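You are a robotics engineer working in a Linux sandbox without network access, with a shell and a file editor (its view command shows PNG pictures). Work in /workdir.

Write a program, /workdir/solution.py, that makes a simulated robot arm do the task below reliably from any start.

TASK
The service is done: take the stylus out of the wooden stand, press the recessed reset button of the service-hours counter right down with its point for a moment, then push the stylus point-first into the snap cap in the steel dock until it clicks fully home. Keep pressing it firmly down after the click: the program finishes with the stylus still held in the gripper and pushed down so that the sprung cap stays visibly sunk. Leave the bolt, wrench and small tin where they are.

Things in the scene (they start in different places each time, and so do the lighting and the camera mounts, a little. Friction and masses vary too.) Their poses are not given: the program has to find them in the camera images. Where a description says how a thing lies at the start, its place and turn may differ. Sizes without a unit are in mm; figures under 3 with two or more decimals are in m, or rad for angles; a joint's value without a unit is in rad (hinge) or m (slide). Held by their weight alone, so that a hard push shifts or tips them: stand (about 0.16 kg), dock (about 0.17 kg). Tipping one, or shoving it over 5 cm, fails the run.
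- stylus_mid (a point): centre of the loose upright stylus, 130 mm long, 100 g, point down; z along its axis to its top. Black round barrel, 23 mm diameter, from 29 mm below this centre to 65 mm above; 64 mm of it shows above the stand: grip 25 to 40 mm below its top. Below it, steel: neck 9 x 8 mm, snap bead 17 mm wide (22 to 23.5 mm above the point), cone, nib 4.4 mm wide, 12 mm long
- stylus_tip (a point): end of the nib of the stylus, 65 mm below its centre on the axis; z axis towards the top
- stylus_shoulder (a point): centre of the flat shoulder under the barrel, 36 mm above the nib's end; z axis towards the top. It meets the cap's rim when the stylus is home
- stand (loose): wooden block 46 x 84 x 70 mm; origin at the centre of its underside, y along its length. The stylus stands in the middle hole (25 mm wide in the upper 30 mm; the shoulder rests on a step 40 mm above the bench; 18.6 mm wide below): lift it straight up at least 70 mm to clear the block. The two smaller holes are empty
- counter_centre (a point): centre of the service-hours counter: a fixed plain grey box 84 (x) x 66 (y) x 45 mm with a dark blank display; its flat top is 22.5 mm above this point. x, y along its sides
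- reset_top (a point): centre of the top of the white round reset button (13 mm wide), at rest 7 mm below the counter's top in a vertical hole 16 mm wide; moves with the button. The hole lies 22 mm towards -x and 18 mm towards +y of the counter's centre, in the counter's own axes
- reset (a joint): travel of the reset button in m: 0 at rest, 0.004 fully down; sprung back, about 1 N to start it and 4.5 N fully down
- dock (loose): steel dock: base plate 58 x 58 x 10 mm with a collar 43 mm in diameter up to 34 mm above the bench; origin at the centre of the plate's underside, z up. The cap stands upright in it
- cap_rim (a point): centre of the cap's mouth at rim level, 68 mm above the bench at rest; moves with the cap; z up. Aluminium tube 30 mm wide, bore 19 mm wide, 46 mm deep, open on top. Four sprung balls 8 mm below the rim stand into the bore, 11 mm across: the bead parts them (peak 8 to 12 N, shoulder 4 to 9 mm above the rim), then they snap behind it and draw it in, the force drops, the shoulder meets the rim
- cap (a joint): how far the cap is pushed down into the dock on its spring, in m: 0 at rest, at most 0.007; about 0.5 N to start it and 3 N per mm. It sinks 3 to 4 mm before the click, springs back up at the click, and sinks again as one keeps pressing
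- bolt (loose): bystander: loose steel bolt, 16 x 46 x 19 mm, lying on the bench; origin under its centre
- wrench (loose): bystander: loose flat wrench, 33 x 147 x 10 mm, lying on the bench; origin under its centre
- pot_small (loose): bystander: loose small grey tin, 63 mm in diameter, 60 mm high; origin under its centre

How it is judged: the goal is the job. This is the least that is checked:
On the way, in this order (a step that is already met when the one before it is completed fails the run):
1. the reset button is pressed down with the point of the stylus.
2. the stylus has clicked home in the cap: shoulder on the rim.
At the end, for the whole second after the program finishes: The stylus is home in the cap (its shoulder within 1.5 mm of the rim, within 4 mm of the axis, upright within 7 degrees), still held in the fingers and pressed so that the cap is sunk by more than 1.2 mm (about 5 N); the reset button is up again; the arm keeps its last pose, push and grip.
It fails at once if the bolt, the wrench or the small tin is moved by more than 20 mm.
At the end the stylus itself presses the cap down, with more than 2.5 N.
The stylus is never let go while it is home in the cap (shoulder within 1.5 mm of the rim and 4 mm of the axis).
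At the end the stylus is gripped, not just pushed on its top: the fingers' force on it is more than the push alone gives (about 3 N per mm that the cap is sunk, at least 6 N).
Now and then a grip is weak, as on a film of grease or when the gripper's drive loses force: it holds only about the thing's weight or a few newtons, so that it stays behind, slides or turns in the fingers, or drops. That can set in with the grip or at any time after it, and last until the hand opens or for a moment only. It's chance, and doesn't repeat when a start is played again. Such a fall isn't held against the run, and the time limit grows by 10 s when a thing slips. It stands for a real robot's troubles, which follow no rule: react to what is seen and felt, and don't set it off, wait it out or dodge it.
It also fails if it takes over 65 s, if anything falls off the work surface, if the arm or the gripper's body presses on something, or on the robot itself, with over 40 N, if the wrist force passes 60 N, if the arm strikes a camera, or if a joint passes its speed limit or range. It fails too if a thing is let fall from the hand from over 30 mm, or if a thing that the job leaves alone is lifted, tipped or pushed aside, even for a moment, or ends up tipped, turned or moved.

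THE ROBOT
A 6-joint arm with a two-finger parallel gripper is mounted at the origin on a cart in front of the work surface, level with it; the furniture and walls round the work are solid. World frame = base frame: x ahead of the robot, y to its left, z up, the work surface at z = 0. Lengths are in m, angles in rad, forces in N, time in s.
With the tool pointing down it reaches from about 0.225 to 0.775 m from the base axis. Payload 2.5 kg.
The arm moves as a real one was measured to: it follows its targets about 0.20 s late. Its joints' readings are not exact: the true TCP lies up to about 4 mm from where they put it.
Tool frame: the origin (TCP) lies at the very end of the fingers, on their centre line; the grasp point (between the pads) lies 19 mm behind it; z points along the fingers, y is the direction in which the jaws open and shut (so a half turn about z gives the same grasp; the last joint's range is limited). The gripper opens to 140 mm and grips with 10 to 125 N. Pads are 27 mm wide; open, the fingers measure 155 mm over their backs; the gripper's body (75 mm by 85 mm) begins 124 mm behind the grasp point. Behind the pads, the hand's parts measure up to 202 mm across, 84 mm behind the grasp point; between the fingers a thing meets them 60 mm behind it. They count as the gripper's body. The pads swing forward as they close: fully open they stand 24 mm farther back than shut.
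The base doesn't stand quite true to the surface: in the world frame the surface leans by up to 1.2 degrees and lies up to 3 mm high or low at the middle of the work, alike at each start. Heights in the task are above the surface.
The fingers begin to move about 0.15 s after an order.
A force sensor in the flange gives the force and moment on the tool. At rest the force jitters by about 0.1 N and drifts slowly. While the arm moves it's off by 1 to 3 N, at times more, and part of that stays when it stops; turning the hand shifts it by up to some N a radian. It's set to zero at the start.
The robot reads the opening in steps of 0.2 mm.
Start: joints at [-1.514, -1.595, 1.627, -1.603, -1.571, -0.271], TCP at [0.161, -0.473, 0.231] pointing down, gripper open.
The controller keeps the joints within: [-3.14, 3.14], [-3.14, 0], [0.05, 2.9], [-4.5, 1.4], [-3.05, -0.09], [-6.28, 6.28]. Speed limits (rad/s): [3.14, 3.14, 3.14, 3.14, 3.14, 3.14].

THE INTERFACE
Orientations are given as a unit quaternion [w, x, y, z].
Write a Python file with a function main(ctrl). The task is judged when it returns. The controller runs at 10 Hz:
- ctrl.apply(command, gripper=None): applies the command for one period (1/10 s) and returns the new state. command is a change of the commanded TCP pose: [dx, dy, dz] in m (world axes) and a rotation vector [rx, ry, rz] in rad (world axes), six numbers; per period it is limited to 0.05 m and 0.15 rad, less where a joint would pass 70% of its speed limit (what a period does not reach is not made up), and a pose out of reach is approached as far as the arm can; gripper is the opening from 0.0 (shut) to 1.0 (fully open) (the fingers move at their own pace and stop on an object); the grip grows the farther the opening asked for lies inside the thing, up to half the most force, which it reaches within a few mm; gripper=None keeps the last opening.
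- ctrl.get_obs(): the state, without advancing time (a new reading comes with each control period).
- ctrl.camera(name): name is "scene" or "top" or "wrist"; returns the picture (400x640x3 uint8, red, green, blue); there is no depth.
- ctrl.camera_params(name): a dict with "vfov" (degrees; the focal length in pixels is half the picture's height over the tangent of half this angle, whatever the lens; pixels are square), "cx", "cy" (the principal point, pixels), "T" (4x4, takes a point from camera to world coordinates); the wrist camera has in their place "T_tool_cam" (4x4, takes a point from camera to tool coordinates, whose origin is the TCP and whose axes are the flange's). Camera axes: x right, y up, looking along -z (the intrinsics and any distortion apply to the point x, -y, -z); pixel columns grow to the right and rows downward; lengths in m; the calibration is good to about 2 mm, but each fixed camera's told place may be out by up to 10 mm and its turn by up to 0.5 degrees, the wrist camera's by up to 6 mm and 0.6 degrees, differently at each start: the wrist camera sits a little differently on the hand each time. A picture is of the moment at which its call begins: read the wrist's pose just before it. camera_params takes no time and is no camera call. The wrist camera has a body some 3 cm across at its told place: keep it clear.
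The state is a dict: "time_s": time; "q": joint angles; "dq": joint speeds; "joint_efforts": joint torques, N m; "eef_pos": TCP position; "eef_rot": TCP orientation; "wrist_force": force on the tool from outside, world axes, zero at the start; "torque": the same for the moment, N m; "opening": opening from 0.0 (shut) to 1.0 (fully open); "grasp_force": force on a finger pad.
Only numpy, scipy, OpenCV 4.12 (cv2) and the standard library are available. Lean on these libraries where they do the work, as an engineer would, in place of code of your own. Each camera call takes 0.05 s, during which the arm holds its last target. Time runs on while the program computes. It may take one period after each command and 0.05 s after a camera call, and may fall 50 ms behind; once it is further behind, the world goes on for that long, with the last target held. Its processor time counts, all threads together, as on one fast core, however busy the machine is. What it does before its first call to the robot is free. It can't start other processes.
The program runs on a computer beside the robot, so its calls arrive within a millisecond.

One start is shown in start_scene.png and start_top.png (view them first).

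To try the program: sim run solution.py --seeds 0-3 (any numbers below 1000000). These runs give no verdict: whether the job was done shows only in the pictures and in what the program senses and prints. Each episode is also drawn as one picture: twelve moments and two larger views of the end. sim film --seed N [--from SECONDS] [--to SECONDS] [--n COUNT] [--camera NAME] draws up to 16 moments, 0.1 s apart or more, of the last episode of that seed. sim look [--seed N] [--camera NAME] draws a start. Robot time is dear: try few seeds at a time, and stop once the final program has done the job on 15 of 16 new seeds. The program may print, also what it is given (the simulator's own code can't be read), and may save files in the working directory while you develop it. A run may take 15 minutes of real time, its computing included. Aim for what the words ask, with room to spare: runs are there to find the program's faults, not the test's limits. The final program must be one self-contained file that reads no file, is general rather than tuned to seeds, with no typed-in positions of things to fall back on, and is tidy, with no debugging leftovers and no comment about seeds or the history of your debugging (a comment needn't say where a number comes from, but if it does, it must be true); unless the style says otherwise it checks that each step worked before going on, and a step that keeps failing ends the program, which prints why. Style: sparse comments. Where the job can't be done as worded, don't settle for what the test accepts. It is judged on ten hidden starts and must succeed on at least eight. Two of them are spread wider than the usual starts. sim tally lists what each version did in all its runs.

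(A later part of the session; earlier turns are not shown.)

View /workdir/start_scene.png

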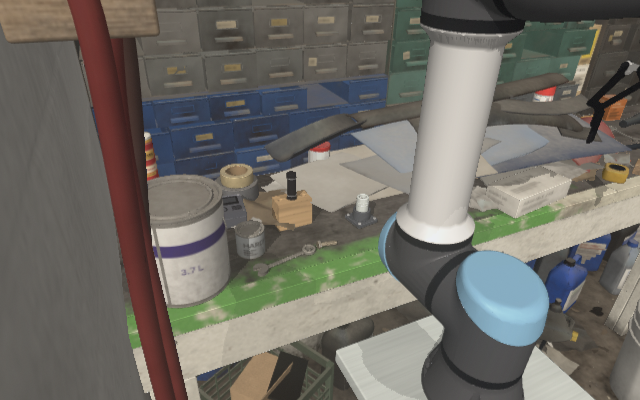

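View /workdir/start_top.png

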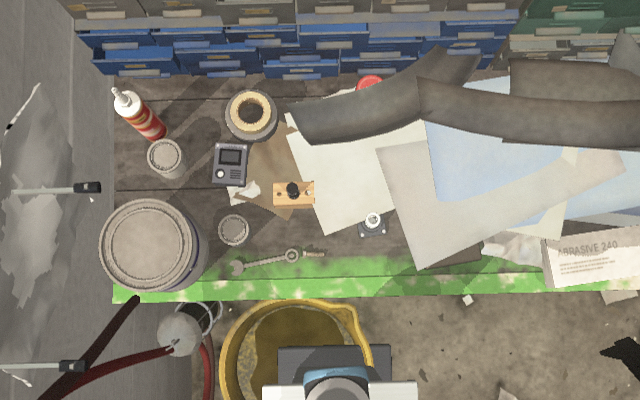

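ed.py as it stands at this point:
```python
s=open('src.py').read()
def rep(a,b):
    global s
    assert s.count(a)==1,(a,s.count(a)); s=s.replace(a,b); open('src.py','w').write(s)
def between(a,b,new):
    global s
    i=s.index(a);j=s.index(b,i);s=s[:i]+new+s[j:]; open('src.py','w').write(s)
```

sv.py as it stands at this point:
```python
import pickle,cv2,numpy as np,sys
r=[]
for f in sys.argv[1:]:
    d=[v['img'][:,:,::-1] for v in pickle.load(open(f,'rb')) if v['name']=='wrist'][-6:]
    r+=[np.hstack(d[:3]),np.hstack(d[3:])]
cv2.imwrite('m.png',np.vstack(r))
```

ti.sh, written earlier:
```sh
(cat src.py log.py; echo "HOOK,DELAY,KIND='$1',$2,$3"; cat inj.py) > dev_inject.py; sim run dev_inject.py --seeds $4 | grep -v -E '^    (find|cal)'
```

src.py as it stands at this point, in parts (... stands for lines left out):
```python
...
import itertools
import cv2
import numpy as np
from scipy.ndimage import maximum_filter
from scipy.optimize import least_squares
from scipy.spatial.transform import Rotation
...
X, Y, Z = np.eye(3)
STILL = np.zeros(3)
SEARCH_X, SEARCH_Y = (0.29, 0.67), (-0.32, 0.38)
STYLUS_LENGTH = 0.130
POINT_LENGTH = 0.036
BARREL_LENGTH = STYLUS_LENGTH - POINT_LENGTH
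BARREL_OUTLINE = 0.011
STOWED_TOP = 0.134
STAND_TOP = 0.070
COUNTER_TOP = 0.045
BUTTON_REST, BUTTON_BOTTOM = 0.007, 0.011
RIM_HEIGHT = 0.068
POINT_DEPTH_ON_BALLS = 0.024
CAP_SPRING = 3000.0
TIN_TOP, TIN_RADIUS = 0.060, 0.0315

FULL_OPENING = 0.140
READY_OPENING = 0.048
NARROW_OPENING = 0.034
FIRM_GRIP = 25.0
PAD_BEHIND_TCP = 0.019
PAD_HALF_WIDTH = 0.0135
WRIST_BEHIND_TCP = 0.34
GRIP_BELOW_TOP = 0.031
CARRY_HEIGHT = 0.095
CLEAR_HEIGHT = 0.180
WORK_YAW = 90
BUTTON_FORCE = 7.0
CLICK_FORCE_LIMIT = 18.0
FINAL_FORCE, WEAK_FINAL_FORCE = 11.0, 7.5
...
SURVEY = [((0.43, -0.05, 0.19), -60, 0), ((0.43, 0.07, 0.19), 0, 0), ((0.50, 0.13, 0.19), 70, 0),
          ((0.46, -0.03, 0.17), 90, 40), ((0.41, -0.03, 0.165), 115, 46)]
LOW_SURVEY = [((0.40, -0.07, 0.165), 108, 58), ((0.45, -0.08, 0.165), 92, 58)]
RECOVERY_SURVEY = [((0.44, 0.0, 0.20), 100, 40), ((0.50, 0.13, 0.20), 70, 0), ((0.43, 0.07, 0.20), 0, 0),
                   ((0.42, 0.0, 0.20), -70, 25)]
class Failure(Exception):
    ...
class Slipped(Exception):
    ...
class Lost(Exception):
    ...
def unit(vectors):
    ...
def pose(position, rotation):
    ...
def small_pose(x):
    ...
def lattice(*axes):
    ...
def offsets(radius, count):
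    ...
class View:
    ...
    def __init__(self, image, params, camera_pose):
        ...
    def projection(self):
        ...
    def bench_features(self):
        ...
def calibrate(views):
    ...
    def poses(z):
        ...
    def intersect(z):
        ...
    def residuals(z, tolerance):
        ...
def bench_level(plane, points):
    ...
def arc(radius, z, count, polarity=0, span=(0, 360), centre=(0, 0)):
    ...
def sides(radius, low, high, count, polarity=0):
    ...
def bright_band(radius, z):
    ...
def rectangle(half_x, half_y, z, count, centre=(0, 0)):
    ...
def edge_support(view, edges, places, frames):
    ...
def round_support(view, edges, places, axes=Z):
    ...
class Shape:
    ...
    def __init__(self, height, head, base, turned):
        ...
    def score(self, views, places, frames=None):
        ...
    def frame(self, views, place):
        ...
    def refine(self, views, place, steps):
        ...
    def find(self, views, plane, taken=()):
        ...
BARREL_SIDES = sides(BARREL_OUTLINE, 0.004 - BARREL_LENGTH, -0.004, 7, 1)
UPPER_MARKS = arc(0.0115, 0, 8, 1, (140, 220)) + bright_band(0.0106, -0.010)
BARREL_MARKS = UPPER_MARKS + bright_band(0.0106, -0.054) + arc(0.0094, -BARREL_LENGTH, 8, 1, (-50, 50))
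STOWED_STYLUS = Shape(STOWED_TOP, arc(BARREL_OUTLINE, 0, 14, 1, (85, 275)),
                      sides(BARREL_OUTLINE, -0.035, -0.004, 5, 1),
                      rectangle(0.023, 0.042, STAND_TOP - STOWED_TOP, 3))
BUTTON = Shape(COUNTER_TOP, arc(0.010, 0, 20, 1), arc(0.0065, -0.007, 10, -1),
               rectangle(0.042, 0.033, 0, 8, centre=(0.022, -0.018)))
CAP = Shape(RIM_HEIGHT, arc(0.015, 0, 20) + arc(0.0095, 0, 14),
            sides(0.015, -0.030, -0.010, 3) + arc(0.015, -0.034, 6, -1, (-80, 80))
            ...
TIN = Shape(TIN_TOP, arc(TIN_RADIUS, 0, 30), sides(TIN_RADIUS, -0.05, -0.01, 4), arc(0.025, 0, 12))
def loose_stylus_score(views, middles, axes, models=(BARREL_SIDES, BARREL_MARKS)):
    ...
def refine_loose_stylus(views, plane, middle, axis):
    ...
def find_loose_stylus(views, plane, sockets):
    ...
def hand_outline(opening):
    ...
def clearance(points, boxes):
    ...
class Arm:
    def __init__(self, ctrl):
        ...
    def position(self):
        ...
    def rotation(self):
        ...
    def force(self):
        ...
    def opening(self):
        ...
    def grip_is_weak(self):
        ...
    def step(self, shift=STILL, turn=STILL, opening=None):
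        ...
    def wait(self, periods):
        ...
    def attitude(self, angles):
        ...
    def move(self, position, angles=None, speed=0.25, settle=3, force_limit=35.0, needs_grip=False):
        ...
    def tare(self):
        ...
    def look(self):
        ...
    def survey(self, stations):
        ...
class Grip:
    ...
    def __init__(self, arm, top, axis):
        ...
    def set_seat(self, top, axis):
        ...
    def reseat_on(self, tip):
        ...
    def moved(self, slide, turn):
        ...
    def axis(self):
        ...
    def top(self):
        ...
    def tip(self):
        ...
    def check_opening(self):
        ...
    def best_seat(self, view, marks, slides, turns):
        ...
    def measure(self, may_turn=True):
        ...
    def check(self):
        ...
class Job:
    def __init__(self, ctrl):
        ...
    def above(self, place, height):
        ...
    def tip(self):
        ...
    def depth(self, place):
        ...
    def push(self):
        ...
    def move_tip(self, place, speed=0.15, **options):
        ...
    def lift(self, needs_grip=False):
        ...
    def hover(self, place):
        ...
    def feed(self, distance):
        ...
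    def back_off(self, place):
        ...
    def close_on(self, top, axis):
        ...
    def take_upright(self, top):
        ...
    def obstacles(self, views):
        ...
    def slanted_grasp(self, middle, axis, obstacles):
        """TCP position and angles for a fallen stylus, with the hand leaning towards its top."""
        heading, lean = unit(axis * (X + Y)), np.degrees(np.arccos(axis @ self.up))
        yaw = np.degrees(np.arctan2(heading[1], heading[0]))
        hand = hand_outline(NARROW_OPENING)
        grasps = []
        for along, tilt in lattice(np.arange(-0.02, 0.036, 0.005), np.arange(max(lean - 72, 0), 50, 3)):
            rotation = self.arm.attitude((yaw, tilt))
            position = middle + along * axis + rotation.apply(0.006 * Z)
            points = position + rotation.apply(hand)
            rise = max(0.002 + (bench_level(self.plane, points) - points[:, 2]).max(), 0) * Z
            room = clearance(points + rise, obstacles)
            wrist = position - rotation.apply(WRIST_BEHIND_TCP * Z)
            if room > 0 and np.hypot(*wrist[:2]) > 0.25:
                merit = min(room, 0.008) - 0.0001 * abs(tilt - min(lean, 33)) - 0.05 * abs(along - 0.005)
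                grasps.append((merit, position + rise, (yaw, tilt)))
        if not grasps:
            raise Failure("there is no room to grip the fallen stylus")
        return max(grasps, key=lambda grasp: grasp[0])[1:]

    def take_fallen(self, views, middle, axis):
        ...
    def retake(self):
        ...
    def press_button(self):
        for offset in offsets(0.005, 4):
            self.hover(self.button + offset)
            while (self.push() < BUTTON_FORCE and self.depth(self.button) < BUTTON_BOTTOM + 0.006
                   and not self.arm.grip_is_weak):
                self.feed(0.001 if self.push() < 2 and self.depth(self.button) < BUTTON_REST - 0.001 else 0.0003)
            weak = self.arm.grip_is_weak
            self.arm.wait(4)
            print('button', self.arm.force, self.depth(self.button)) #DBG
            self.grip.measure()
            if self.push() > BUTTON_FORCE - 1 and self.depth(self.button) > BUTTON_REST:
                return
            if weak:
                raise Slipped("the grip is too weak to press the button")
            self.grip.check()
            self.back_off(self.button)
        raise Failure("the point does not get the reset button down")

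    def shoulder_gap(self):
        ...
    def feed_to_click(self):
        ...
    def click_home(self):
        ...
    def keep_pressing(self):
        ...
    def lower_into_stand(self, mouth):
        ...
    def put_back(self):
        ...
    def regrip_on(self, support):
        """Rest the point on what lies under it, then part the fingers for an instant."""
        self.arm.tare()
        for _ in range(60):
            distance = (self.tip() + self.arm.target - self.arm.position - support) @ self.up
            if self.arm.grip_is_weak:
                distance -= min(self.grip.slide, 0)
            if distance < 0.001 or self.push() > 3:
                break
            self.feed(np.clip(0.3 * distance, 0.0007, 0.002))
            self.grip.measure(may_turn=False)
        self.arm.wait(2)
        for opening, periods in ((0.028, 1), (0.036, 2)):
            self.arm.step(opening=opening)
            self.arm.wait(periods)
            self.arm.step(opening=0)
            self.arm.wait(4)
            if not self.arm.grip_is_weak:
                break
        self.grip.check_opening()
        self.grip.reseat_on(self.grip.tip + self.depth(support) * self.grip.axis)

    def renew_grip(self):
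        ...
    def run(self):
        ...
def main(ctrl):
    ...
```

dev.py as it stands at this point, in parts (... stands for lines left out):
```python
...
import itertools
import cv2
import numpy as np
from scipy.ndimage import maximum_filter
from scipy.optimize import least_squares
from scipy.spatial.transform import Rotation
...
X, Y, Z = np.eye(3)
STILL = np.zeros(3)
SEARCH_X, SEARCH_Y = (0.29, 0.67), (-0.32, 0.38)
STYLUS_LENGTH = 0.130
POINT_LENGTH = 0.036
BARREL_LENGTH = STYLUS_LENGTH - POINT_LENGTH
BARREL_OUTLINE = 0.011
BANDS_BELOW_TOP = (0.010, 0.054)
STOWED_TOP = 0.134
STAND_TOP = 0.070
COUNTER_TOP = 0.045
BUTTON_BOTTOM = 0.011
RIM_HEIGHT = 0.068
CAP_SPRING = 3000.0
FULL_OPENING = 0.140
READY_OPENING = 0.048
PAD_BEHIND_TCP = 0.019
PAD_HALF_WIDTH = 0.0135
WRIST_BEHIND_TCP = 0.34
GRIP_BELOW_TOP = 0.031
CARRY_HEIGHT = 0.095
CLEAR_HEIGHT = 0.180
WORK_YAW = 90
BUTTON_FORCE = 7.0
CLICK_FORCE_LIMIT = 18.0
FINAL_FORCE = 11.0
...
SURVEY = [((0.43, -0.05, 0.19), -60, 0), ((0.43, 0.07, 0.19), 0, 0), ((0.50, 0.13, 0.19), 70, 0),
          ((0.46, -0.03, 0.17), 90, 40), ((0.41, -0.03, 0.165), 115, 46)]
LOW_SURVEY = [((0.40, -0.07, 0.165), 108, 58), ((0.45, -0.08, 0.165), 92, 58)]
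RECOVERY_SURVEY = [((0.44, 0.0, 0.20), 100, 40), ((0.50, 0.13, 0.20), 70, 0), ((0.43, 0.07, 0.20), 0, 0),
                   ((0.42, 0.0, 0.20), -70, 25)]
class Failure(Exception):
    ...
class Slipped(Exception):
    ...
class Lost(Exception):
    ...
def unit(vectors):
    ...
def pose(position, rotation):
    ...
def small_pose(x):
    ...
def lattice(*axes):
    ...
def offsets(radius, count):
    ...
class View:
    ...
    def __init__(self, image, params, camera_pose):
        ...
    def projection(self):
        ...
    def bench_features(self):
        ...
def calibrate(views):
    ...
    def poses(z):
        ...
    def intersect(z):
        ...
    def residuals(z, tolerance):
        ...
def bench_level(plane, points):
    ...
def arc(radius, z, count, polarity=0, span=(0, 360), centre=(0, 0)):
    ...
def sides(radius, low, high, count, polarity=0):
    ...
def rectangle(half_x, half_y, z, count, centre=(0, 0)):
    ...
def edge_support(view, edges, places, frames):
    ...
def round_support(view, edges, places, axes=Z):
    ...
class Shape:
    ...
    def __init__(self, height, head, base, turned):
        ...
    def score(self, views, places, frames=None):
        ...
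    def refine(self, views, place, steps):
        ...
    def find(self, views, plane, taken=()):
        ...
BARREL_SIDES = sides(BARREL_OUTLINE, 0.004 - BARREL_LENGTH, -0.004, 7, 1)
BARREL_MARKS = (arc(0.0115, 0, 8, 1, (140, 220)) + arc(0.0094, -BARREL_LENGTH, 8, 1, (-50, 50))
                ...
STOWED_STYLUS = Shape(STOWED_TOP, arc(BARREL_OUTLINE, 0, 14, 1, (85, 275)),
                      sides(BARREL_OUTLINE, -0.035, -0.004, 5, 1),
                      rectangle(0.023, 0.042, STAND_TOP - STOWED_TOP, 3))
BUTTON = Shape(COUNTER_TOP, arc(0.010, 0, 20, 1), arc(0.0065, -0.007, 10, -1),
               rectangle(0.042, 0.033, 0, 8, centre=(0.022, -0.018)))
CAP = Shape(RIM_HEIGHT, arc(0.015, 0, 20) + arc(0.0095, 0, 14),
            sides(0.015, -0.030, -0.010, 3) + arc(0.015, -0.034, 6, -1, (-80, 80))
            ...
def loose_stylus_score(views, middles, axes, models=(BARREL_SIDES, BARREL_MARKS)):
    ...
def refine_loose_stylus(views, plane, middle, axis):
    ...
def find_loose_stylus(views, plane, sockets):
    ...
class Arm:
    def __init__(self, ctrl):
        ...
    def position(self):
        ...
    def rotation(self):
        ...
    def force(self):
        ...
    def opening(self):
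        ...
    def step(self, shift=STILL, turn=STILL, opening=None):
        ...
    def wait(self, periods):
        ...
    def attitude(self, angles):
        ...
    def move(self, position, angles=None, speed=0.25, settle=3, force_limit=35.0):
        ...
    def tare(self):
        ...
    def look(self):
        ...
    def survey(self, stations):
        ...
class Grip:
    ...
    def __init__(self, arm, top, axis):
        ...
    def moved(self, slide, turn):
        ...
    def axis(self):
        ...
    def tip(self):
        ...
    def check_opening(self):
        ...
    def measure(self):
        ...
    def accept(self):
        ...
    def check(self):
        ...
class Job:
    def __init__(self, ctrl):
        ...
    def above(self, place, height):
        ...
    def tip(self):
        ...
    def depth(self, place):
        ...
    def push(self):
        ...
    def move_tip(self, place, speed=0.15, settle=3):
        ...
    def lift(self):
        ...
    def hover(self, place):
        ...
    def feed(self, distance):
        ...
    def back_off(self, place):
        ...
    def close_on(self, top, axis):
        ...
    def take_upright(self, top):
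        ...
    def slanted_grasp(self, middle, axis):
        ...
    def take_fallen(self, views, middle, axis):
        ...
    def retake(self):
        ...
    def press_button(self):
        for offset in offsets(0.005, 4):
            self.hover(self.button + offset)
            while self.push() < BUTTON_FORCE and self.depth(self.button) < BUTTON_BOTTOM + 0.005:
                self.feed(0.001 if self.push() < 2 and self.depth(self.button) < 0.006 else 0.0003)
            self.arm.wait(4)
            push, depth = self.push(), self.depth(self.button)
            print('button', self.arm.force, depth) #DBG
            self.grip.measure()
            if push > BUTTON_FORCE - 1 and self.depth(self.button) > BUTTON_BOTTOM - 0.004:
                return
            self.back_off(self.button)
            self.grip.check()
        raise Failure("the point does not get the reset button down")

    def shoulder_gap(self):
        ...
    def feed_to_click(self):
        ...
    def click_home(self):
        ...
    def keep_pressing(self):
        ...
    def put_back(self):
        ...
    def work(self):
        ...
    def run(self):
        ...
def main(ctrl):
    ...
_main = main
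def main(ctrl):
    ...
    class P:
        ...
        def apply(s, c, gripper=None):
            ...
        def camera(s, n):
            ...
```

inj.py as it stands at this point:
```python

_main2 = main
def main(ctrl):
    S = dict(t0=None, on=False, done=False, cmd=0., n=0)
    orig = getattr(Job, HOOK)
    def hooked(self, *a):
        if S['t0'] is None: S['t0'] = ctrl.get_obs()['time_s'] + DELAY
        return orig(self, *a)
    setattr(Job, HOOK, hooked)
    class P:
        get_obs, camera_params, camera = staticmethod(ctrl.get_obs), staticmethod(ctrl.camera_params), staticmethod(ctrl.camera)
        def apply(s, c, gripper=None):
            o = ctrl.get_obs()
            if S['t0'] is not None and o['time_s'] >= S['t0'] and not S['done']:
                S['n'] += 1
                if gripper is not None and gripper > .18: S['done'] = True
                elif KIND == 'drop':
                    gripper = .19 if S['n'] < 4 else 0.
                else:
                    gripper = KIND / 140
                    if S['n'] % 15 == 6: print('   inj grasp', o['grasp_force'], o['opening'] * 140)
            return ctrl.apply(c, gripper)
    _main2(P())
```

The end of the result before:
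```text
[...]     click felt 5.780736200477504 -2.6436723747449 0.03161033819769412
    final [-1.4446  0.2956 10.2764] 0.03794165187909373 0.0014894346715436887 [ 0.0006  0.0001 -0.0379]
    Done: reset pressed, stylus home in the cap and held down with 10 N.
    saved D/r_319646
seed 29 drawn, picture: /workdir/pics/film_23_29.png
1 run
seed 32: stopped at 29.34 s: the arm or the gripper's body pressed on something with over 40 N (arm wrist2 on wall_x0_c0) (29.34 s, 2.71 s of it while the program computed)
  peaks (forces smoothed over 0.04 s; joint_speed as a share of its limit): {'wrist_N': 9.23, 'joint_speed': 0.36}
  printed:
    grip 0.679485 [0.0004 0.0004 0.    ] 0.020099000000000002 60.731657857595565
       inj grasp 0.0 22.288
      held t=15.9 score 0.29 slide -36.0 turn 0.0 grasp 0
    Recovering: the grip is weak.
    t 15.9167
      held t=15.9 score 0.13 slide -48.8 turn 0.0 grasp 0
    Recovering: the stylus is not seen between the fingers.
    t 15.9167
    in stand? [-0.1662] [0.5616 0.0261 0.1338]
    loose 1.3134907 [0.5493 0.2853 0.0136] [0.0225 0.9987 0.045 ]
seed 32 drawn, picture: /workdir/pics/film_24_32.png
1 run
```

```bash
cd /workdir; python3 - <<'E'
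from ed import *
rep("distance -= min(self.grip.slide, 0)","distance -= self.grip.slide  # a loose stylus slides back to its seat as the hand comes down")
rep("BUTTON_REST, BUTTON_BOTTOM = 0.007, 0.011","BUTTON_REST, BUTTON_BOTTOM = 0.008, 0.012  # below the hole's bezel")
rep("ON_BALLS = 0.024","ON_BALLS = 0.0225")
rep("BUTTON_BOTTOM + 0.006","BUTTON_BOTTOM + 0.005")
rep("< BUTTON_REST - 0.001 else","< BUTTON_REST - 0.002 else")
rep("if room > 0 and np.hypot(*wrist[:2]) > 0.25:","if room > 0 and np.hypot(*wrist[:2]) > 0.25 and wrist[0] < SEARCH_X[1] and wrist[1] < SEARCH_Y[1] - 0.03:")
E
sed -i "s/^        if S\['t0'\] is None: S/        if S['t0'] is None and DELAY < 0: self.lift(); self.move_tip(np.array([.44,.10,.095])); self.move_tip(np.array([.44,.10,.06]))\n&/" inj.py
sh ti.sh press_button -1 "'drop'" 24; sh ti.sh feed_to_click 1.6 21.9 39;  sh ti.sh keep_pressing 0 21.85 40
```

```text
seed 24: ran (28.33 s, 2.93 s of it while the program computed)
  peaks (forces smoothed over 0.04 s; joint_speed as a share of its limit): {'wrist_N': 2.54, 'joint_speed': 0.37}
  printed:
    grip 0.6404644 [0.0006 0.0004 0.    ] 0.020099000000000002 60.718234898446894
    Recovering: the grip has gone weak.
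    t 16.9167
      held t=16.9 score -0.25 slide 28.2 turn 0.0 grasp 0
    Recovering: the stylus is not seen between the fingers.
    t 16.9167
    in stand? [-0.2752] [ 0.5231 -0.0592  0.1346]
    loose 1.800784 [0.482  0.2004 0.0112] [0.9851 0.1648 0.0487]
    Stopped: there is no room to grip the fallen stylus.
    saved D/r_314840
seed 24 drawn, picture: /workdir/pics/film_25_24.png
1 run
seed 39: ran (32.7 s, 1.6 s of it while the program computed)
  peaks (forces smoothed over 0.04 s; joint_speed as a share of its limit): {'wrist_N': 9.93, 'joint_speed': 0.36}
  printed:
    grip 0.70544225 [0.0006 0.0006 0.    ] 0.020099000000000002 60.71797884252419
    button [-2.834  -0.387  10.5525] 0.012644984993890301
      held t=24.4 score 0.74 slide -0.0 turn 0.0 grasp 3
    Recovering: the grip is too weak to click the stylus in.
    t 24.45
      held t=24.4 score 0.74 slide 0.2 turn 0.0 grasp 3
       inj grasp 1.8139358796179295 21.889999999999997
    reseat 0.750056 1.5469860468532368 [ 0.     -0.0001  0.0759]
    click felt 4.74784920472347 -1.0944182236021036 0.03028435014560617
    final [-1.1863  0.4186 10.1342] 0.037083378363806804 0.0022985359651631642 [ 0.0005  0.     -0.0371]
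    Done: reset pressed, stylus home in the cap and held down with 10 N.
    saved D/r_306314
seed 39 drawn, picture: /workdir/pics/film_26_39.png
1 run
seed 40: ran (28.3 s, 1.5 s of it while the program computed)
  peaks (forces smoothed over 0.04 s; joint_speed as a share of its limit): {'wrist_N': 10.86, 'joint_speed': 0.36}
  printed:
    grip 0.6472032 [0.0016 0.0008 0.    ] 0.020099000000000002 60.71419625847013
    button [-2.1843 -0.5162 11.019 ] 0.013550116835065283
    click felt 5.0454579176581875 -2.55466432085674 0.03118102723049548
       inj grasp 2.5262820348143578 21.889999999999997
      held t=26.9 score 0.61 slide 1.0 turn 0.0 grasp 3
    final [-1.0932  0.0287  7.031 ] 0.037723211560774454 0.0006275330747865116 [ 0.0009 -0.0001 -0.0377]
    Done: reset pressed, stylus home in the cap and held down with 7 N.
    saved D/r_287342
seed 40 drawn, picture: /workdir/pics/film_27_40.png
1 run
```

```bash
cd /workdir; sed -i 's/\[.44,.10,.095\]/[.40,.07,.095]/; s/\[.44,.10,.06\]/[.40,.07,.012]/; s/gripper = .19 if S\[.n.\] < 4 else 0./gripper = .5 if S["n"] < 9 else 0./' inj.py; sh ti.sh press_button -1 "'drop'" 43;  sh ti.sh click_home 1.9 "'drop'" 34; python3 sv.py D/r_314840.pkl $(ls -t D/*|head -2)
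```

View /workdir/m.png

```text
seed 43: ran (37.65 s, 2.95 s of it while the program computed)
  peaks (forces smoothed over 0.04 s; joint_speed as a share of its limit): {'wrist_N': 36.97, 'joint_speed': 0.37}
  printed:
    grip 0.6601065 [0.     0.0006 0.    ] 0.020099000000000002 60.72634430277958
    Recovering: the grip has gone weak.
    t 17.2
    Recovering: the fingers are not on the barrel.
    t 17.2
    in stand? [-0.197] [ 0.5474 -0.0618  0.1347]
    loose 2.3678126 [0.4219 0.1485 0.0118] [0.0562 0.9959 0.0705]
    fallen 2.996118 [0.4213 0.1487 0.0109] [0.0495 0.9979 0.0418] (np.float64(87.16086574279896), np.float64(30.885150995048704)) [0.4215 0.1506 0.0085]
    Stopped: the hand has run into something.
    saved D/r_321091
seed 43 drawn, picture: /workdir/pics/film_28_43.png
1 run
seed 34: ran (33.16 s, 2.86 s of it while the program computed)
  peaks (forces smoothed over 0.04 s; joint_speed as a share of its limit): {'wrist_N': 9.44, 'joint_speed': 0.36}
  printed:
    grip 0.6671468 [0.0002 0.0004 0.    ] 0.020099000000000002 60.70943558810541
    button [-3.035  -0.4783 10.2203] 0.012790114411537669
    Recovering: the fingers are not on the barrel.
    t 22.3417
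    in stand? [-0.3598] [0.5046 0.046  0.1334]
    loose 0.60337967 [0.3882 0.1359 0.0188] [0.0498 0.9917 0.1184]
    Stopped: the stylus has fallen out of sight.
    saved D/r_314939
seed 34 drawn, picture: /workdir/pics/film_29_34.png
1 run
```

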